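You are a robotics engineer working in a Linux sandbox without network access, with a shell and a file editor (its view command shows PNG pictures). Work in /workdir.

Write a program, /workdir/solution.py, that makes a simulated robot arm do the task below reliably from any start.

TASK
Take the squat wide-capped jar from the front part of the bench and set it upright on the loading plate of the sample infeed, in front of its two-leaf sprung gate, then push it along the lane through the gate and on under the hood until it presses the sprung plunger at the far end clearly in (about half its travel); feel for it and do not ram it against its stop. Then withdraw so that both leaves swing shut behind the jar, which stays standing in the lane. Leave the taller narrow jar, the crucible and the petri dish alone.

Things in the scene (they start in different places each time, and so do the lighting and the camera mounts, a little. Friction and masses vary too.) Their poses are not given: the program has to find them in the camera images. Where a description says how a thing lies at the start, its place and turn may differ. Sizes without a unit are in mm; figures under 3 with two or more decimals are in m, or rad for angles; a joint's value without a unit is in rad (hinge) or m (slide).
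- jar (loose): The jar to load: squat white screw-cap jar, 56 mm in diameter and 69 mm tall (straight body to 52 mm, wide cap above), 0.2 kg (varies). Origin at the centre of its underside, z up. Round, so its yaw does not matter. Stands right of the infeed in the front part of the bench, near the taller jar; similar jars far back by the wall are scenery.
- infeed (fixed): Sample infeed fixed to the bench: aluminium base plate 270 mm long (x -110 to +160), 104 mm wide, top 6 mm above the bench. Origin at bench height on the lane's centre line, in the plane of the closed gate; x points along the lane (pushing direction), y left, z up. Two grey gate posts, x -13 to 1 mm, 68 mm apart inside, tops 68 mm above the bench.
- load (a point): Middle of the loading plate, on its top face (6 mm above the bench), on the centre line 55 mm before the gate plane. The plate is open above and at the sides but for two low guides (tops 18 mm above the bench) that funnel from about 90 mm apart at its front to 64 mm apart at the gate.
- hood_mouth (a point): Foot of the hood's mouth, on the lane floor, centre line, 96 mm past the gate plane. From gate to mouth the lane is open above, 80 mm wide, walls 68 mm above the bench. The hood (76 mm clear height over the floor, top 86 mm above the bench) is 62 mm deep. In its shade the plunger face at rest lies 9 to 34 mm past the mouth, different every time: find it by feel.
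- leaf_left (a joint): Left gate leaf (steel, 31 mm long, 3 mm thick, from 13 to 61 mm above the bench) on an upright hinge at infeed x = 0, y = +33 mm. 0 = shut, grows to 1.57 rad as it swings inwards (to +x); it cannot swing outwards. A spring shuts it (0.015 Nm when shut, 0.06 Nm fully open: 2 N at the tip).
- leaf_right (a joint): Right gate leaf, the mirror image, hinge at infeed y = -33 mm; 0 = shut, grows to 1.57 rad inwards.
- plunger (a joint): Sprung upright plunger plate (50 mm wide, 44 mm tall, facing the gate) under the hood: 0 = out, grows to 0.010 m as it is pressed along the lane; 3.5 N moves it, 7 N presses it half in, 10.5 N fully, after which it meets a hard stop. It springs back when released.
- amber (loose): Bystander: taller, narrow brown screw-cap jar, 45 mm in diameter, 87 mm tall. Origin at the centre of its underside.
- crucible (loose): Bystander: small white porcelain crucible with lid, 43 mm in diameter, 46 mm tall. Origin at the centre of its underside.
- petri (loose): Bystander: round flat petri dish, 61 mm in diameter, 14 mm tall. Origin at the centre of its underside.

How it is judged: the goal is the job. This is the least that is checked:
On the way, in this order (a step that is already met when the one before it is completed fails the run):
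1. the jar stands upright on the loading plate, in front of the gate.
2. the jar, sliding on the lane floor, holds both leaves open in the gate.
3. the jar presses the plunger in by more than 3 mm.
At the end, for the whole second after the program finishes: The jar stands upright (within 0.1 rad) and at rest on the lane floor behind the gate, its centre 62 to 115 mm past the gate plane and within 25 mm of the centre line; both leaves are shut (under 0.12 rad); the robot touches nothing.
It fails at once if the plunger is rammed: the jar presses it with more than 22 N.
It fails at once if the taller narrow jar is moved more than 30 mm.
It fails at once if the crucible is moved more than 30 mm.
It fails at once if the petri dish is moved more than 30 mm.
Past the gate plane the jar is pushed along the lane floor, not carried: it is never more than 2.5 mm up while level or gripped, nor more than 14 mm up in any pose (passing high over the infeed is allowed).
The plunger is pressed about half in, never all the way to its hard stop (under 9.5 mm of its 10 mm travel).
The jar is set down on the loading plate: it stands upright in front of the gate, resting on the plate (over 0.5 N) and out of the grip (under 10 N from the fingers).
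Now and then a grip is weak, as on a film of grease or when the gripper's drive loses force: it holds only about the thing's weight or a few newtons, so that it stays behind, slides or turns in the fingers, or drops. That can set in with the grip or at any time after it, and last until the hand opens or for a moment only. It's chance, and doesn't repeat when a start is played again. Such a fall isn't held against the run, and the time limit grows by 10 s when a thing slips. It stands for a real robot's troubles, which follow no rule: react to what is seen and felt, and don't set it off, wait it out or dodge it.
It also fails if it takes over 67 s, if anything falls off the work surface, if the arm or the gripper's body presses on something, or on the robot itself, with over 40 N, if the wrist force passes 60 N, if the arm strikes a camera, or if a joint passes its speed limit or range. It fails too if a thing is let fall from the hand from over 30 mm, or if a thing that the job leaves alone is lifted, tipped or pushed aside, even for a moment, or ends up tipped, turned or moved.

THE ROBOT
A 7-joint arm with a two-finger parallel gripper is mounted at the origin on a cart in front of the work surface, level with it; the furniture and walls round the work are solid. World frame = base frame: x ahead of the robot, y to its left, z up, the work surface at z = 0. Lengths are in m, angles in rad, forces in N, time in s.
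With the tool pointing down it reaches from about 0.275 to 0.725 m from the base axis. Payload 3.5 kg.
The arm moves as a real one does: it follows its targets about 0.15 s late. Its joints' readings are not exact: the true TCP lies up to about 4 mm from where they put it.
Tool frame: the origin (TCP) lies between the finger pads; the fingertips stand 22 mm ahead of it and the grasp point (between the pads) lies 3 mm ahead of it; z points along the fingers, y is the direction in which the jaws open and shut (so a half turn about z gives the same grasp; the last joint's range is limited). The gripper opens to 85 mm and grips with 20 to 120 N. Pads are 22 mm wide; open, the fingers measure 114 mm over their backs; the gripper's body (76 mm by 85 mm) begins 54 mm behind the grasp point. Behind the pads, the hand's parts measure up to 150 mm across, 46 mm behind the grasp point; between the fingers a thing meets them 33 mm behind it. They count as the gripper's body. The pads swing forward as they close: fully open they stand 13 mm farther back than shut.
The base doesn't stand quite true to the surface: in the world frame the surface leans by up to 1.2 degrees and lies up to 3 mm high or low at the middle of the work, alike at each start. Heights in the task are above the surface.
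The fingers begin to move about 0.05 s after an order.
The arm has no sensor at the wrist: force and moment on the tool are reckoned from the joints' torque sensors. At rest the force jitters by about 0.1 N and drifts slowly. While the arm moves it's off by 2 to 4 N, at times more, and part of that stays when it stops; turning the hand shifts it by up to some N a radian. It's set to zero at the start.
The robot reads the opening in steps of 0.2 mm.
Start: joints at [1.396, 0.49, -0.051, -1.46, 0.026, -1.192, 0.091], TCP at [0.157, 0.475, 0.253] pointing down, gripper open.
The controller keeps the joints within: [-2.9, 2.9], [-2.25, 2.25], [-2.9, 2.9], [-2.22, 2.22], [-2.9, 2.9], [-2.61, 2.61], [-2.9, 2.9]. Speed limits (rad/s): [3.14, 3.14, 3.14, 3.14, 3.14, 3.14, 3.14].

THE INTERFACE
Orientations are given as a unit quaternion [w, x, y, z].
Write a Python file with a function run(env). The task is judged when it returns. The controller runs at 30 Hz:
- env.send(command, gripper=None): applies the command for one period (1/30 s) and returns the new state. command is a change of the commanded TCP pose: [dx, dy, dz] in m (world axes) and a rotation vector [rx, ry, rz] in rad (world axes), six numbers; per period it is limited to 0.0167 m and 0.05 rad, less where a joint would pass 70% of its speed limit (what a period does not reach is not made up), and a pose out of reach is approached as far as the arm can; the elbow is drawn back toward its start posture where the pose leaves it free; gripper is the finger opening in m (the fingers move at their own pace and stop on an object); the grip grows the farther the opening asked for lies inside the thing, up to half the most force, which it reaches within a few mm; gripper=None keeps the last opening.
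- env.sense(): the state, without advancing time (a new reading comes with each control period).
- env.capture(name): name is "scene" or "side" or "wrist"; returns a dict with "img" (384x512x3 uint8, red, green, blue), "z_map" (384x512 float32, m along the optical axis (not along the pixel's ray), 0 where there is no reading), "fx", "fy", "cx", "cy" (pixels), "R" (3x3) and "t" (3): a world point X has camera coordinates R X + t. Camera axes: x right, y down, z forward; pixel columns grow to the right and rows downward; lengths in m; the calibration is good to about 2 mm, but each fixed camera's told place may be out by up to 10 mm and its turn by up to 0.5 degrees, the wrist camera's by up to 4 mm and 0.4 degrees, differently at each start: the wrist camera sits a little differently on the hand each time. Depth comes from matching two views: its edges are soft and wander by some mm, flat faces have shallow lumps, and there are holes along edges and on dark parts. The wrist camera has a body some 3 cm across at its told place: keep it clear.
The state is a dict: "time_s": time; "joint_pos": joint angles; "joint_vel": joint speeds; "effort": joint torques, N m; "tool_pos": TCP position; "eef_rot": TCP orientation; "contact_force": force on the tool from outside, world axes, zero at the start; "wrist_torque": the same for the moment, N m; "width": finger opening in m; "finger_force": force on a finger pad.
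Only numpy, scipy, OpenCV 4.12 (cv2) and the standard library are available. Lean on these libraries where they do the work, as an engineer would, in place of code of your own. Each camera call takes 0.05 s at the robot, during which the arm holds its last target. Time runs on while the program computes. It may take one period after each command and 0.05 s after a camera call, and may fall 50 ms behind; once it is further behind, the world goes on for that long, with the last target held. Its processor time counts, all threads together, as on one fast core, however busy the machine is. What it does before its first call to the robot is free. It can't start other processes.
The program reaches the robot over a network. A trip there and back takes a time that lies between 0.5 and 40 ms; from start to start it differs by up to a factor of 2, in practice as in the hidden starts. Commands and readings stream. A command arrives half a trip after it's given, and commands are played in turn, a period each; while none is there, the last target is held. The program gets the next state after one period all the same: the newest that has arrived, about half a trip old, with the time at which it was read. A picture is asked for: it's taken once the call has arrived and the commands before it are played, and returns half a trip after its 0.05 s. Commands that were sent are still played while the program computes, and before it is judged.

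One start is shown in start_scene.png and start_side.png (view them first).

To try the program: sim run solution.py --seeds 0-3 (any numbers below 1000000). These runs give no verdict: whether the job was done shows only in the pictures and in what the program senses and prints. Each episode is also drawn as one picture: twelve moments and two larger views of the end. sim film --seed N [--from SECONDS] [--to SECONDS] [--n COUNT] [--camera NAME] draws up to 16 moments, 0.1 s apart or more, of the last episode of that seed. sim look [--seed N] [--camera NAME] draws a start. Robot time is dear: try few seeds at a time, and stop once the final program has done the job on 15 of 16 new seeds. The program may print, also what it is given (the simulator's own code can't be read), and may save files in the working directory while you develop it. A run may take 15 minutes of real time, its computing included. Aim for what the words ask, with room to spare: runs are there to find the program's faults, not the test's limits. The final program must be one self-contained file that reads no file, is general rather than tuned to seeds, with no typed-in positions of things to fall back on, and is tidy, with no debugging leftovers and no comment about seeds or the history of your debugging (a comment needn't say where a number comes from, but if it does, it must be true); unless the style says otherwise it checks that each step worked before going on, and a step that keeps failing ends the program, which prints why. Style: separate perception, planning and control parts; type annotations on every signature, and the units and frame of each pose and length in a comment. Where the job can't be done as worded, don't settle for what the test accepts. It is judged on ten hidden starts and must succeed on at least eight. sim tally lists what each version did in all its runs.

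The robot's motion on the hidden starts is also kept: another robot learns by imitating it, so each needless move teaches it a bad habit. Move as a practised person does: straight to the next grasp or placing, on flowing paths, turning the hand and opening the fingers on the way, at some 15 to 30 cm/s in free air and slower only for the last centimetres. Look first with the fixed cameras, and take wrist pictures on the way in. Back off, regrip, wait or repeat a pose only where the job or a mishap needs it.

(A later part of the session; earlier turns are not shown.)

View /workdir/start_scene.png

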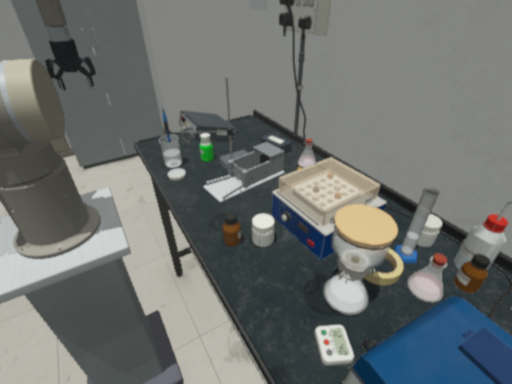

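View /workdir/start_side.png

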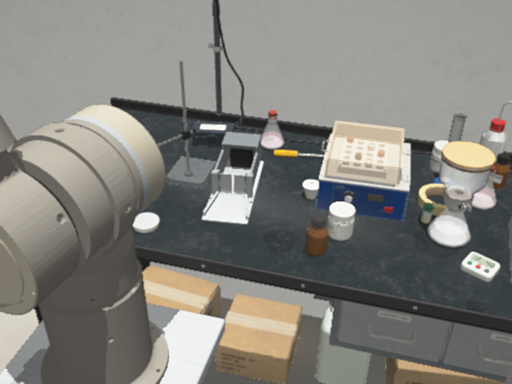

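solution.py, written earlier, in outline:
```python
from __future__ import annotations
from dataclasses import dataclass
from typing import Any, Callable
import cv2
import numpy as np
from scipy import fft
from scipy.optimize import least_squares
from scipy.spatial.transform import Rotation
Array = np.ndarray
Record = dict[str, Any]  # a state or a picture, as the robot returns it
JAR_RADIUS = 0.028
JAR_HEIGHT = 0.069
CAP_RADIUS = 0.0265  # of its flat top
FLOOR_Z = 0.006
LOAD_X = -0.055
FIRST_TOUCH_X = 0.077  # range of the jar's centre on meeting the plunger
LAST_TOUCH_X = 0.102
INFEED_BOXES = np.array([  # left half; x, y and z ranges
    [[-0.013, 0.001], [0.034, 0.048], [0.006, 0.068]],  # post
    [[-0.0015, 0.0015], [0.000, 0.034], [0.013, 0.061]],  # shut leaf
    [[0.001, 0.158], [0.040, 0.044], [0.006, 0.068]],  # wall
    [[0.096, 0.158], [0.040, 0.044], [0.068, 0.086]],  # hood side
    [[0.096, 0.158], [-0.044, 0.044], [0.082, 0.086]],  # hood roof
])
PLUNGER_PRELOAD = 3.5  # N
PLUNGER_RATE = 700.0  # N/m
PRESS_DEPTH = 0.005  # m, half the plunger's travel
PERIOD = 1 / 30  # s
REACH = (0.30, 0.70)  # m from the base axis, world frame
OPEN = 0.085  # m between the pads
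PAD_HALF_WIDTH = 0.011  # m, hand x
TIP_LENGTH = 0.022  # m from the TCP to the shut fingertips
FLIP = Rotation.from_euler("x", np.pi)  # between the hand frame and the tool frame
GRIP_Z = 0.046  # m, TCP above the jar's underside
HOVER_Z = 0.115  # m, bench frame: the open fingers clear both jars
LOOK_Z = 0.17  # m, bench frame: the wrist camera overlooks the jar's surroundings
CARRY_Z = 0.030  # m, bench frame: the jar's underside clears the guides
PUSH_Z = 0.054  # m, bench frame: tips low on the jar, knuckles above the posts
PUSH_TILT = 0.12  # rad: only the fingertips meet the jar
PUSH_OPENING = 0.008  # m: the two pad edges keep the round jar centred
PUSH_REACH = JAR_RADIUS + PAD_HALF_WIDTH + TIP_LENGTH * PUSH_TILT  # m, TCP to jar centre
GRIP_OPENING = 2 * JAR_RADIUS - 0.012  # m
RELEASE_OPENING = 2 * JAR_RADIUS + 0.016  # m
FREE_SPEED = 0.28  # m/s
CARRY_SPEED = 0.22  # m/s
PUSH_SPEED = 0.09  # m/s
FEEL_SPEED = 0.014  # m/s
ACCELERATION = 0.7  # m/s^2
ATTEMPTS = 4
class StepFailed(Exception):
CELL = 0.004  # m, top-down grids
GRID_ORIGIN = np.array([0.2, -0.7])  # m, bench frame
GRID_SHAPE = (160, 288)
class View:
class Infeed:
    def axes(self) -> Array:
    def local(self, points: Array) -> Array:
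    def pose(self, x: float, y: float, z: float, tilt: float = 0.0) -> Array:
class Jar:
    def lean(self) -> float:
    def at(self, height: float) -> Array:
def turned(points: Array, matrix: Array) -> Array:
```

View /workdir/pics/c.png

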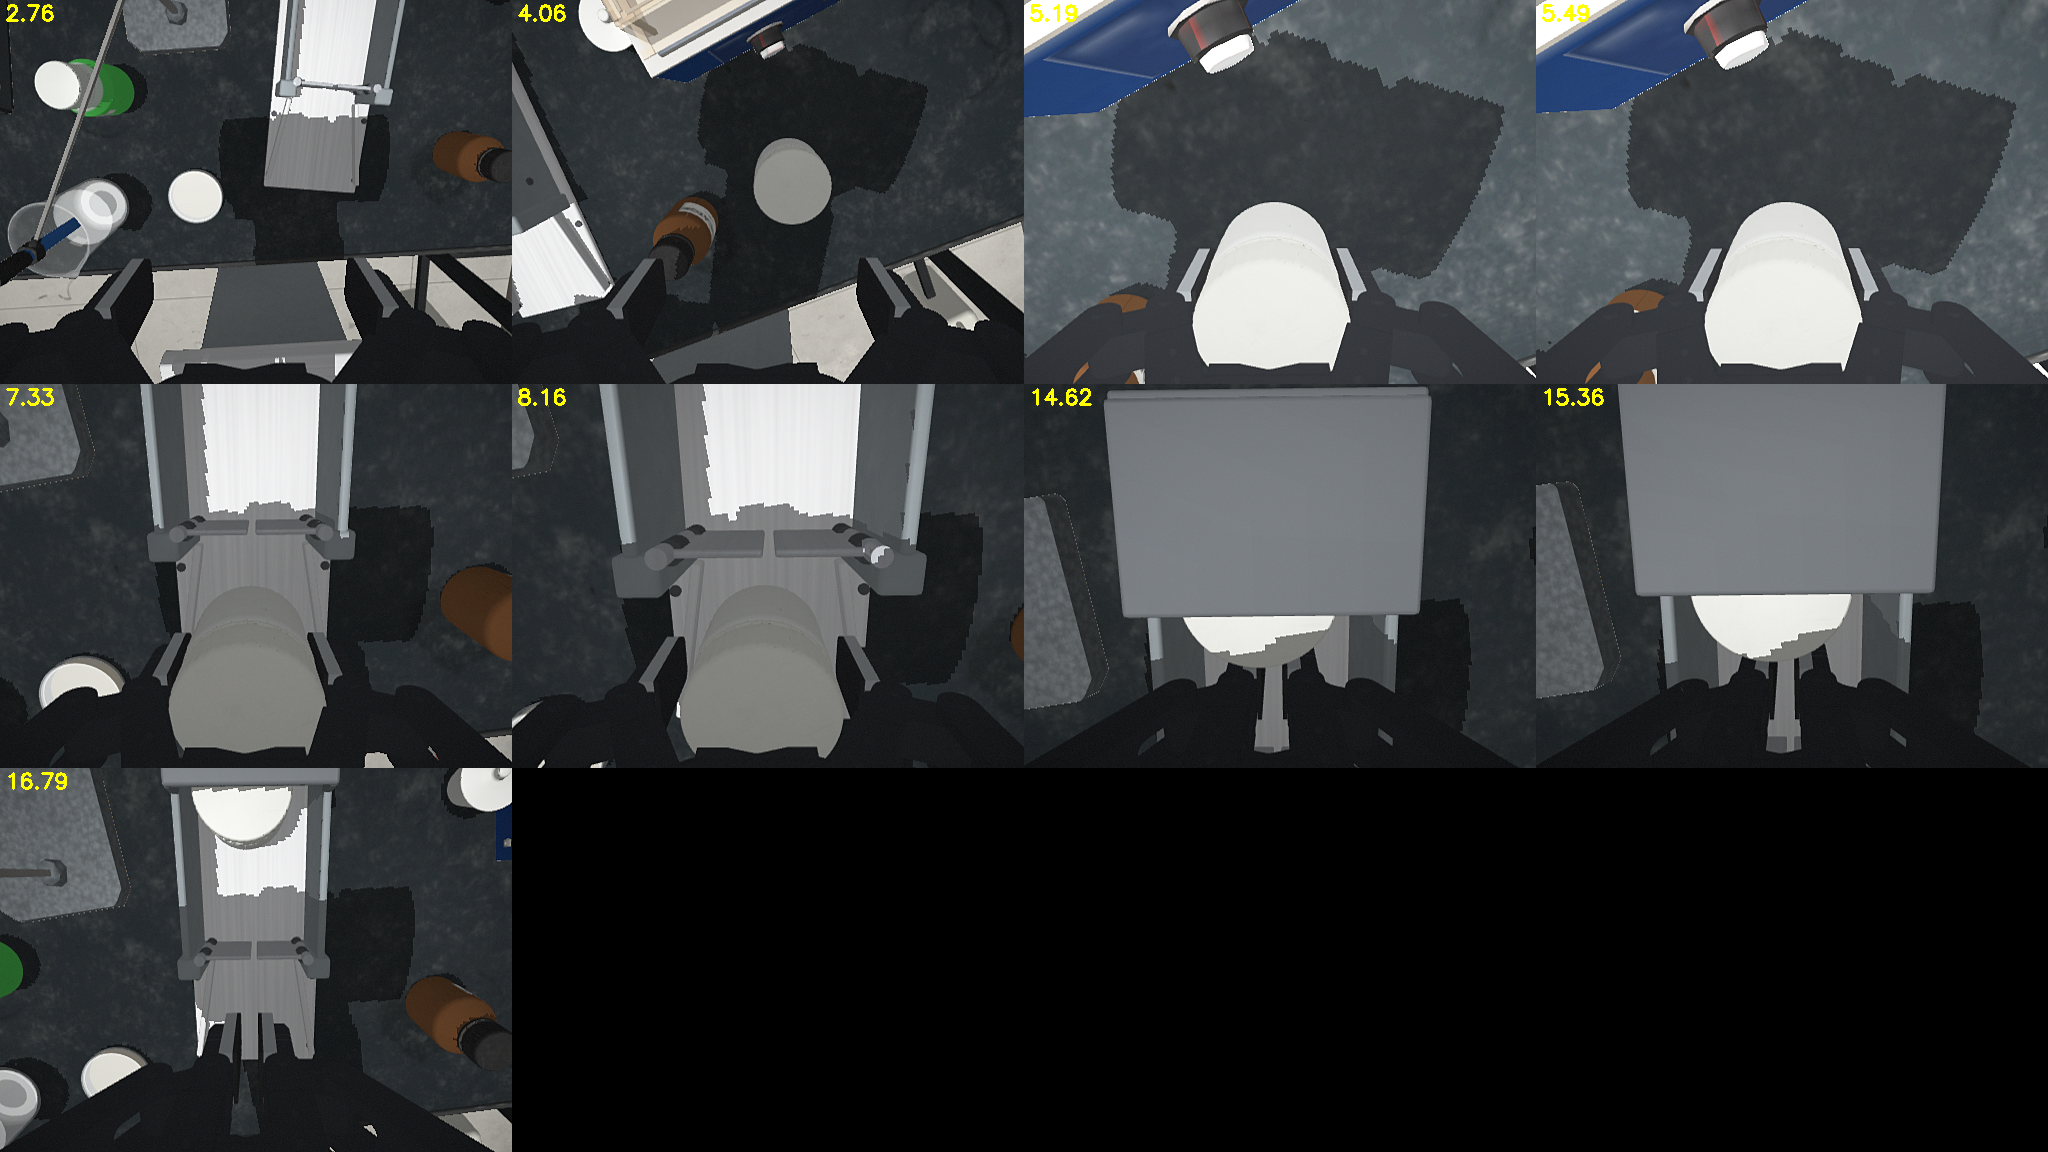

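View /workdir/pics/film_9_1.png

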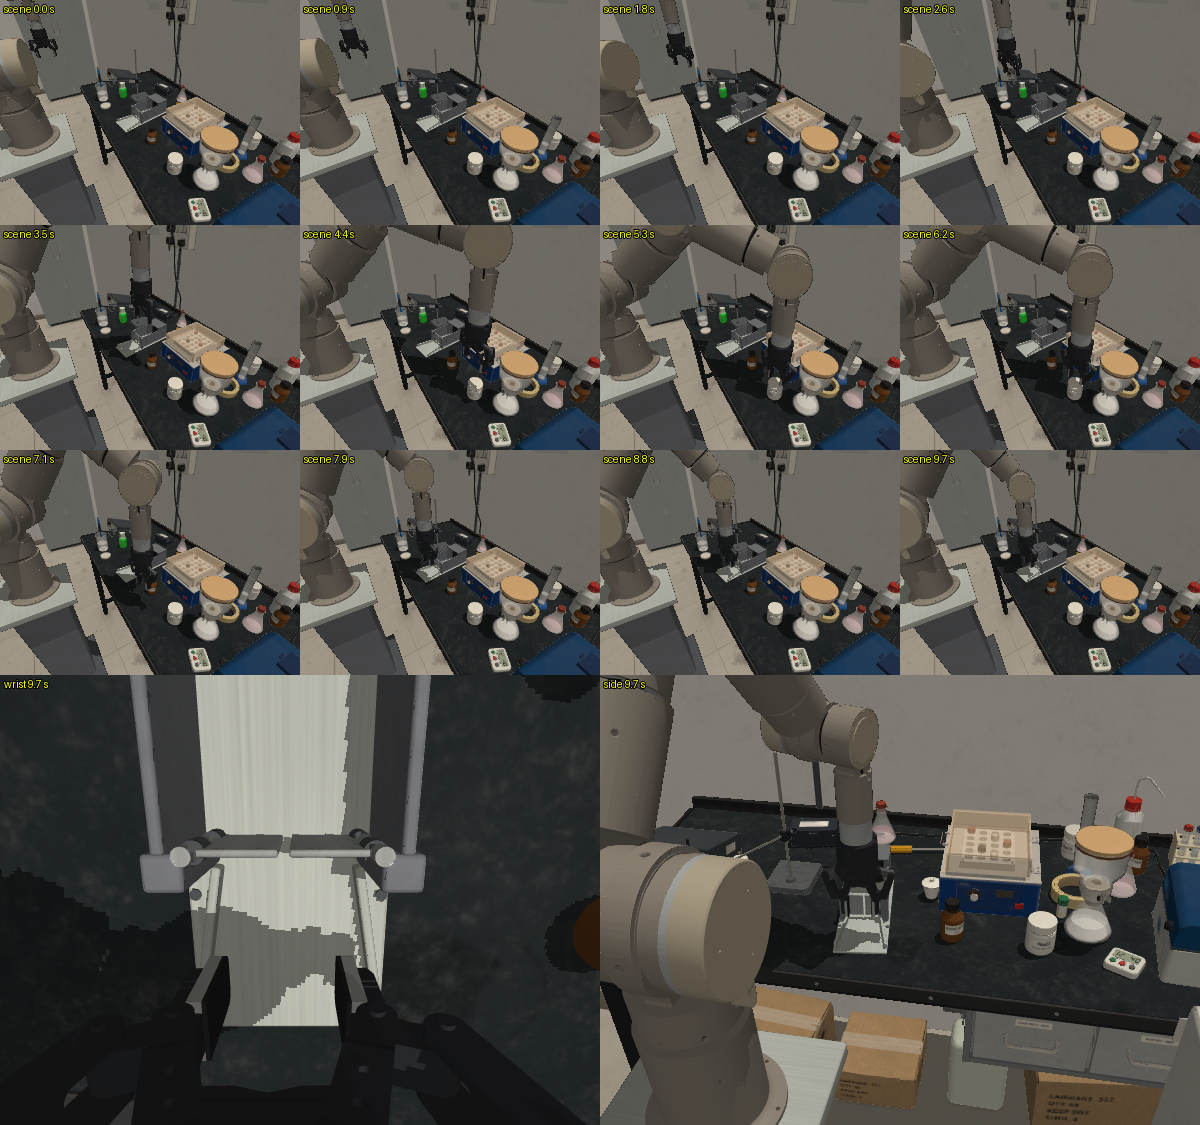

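```bash
cd /workdir; python3 - <<'E'
import pickle
from solution import *
np.set_printoptions(precision=2,suppress=True,linewidth=200,floatmode='fixed')
log,caps=pickle.load(open('data/r_223292349.pkl','rb'))
for s,c,g in log:
    if 4.3<s['time_s']<5.2: print('%.2f'%s['time_s'],s['tool_pos']*1000,c*1000,(tool_rotation(s)*FLIP).as_euler('ZYX'),s['contact_force'],s['wrist_torque'])
log,caps=pickle.load(open('data/r_223327016.pkl','rb'))
w=WristCamera(caps[0][1],log[0][0]);inf=Infeed(np.array([.4966,-.0606]),-.16)
for n,c,s in caps[-3:]:
    v=w.view(c,np.array([.0014,.029,.0024]));P=inf.local(v.points)
    j=fit_jar(v,inf.pose(.1,0,0));m=(np.abs(P[:,1])<.02)&(P[:,2]>.081)&(P[:,2]<.092)&(P[:,0]>.085)&v.solid;m2=(np.abs(P[:,1])<.012)&(np.abs(P[:,2]-.075)<.003)&v.pale
    print(j and inf.local(j.top)*1000,j and j.lean,np.percentile(P[m,0],1)*1000,np.percentile(P[m2,0],1)*1000)
E
sim film --seed 1 --from 4.6 --to 5.3 --n 6 --camera side
```

```text
4.33 [ 447.31 -438.07  169.48] [-0.01 -3.02 -6.39 -0.00  0.02 -0.80] [-0.03 -0.00  0.03] [-4.44  0.63  0.44] [-0.03  0.11 -0.02]
4.37 [ 446.91 -442.56  164.85] [-0.01 -2.44 -6.71 -0.00  0.02 -0.65] [-0.03 -0.00  0.03] [-4.72  1.19 -0.28] [0.01 0.22 0.00]
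4.47 [ 446.30 -454.46  146.94] [-0.08 -1.70 -5.93 -0.79 -0.48 -0.50] [-0.04 -0.00  0.03] [-3.64 -1.71 -0.95] [-0.13  0.11 -0.15]
4.51 [ 445.69 -456.08  141.97] [ 0.10 -1.24 -6.31 -0.49 -1.54 48.97] [-0.04  0.00  0.03] [-3.33 -1.04 -2.47] [-0.08  0.17 -0.09]
4.54 [ 445.63 -457.21  138.52] [ 0.38 -0.72 -6.41 -0.09 -1.25 48.98] [-0.04  0.00  0.03] [-4.17  0.77 -2.05] [ 0.01  0.21 -0.04]
4.58 [ 446.54 -458.71  136.13] [ 0.58 -0.27 -7.04 -0.03 -1.20 48.99] [-0.03 -0.00  0.03] [-3.27  1.84  0.06] [0.05 0.14 0.03]
4.61 [ 448.23 -460.89  133.71] [ 0.71  0.21 -7.11 -0.01 -1.17 48.99] [-0.01 -0.00  0.02] [-3.72  0.59  2.67] [-0.03 -0.04 -0.06]
4.64 [ 449.60 -462.98  130.24] [ 0.75  0.43 -7.69  0.00 -1.15 48.99] [ 0.02 -0.01  0.02] [-2.78 -0.27  2.76] [-0.08 -0.04 -0.05]
4.67 [ 450.31 -464.47  125.33] [ 0.72  0.40 -7.46  0.01 -1.13 48.99] [ 0.05 -0.01  0.02] [-2.90  0.67  1.88] [-0.04  0.03  0.05]
4.71 [ 450.64 -465.17  119.18] [ 0.61  0.35 -6.82  0.02 -1.12 48.99] [ 0.09 -0.01  0.02] [-2.25  0.60 -0.43] [-0.03  0.16  0.09]
4.74 [ 450.92 -465.16  112.20] [ 0.42  0.27 -6.21  0.02 -1.12 48.99] [ 0.13 -0.01  0.02] [-2.44  0.71  0.69] [-0.04  0.05  0.07]
4.78 [ 450.67 -464.44  104.83] [ 0.15  0.18 -5.67  0.01 -1.12 48.99] [ 0.17 -0.01  0.02] [-10.99   5.23   5.28] [ 0.50  1.14 -0.35]
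4.81 [ 450.01 -463.25   97.18] [-0.01  0.11 -5.06  0.01 -1.12 48.99] [ 0.22 -0.01  0.02] [-11.25   7.92   3.44] [ 0.80  1.34 -0.42]
4.84 [ 449.14 -462.34   89.73] [ -0.93  -0.28  15.97  -0.00  -0.12 -49.00] [ 0.26 -0.01  0.03] [-13.86   7.05   4.07] [ 0.74  1.51 -0.55]
4.88 [ 448.37 -461.53   82.81] [ -0.68  -0.20  11.70  -0.02  -0.13 -49.00] [ 0.31 -0.01  0.03] [-15.46   7.57   3.35] [ 0.78  1.63 -0.55]
4.91 [ 448.16 -460.60   77.28] [ -0.00   0.00   0.04  -0.03  -0.14 -49.00] [ 0.34 -0.01  0.03] [-9.21  2.17 -2.67] [ 0.23  0.79 -0.25]
4.94 [ 448.65 -459.35   75.24] [ -0.00   0.00   0.03  -0.05  -0.15 -49.00] [ 0.35 -0.01  0.03] [-2.17  0.02 -5.13] [-0.01  0.06 -0.01]
4.97 [ 449.25 -459.04   77.54] [ -0.00   0.00   0.02  -0.07  -0.14 -40.25] [ 0.35 -0.01  0.03] [-3.01  1.15 -3.91] [ 0.08  0.18 -0.02]
5.01 [ 450.37 -460.08   82.52] [-0.00  0.00  0.02 -0.02 -0.01 -0.00] [ 0.33 -0.01  0.03] [-3.57  2.79 -0.98] [ 0.38  0.35 -0.06]
5.04 [ 450.80 -461.20   87.09] [-0.00  0.00  0.01 -0.02 -0.01 -0.00] [ 0.31 -0.01  0.03] [-4.05  3.24  0.99] [0.23 0.29 0.10]
5.08 [ 451.24 -462.62   90.27] [-0.00  0.00  0.01 -0.01 -0.01 -0.00] [ 0.28 -0.02  0.02] [-2.61  0.47  0.55] [0.01 0.11 0.01]
5.11 [ 451.16 -463.77   92.20] [-0.00  0.00  0.01 -0.01 -0.01 -0.00] [ 0.26 -0.02  0.02] [-2.54  0.78  1.66] [-0.04  0.01  0.11]
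5.14 [ 451.01 -464.39   93.26] [-0.00  0.00  0.01 -0.01 -0.01 -0.00] [ 0.25 -0.02  0.02] [-1.60  1.21  1.87] [-0.02 -0.04  0.13]
5.17 [ 450.90 -464.42   93.61] [-0.00  0.00  0.01 -0.01 -0.00 -0.00] [ 0.24 -0.02  0.02] [-2.50  1.27  1.57] [-0.03 -0.01  0.13]
None None 104.8571547780958 76.10289328301413
None None 98.22624125031925 71.85922948544614
[98.14  3.28 74.62] 0.013197951693330027 96.76859861205003 71.98623299413485
picture: /workdir/pics/part_0_1.png
```

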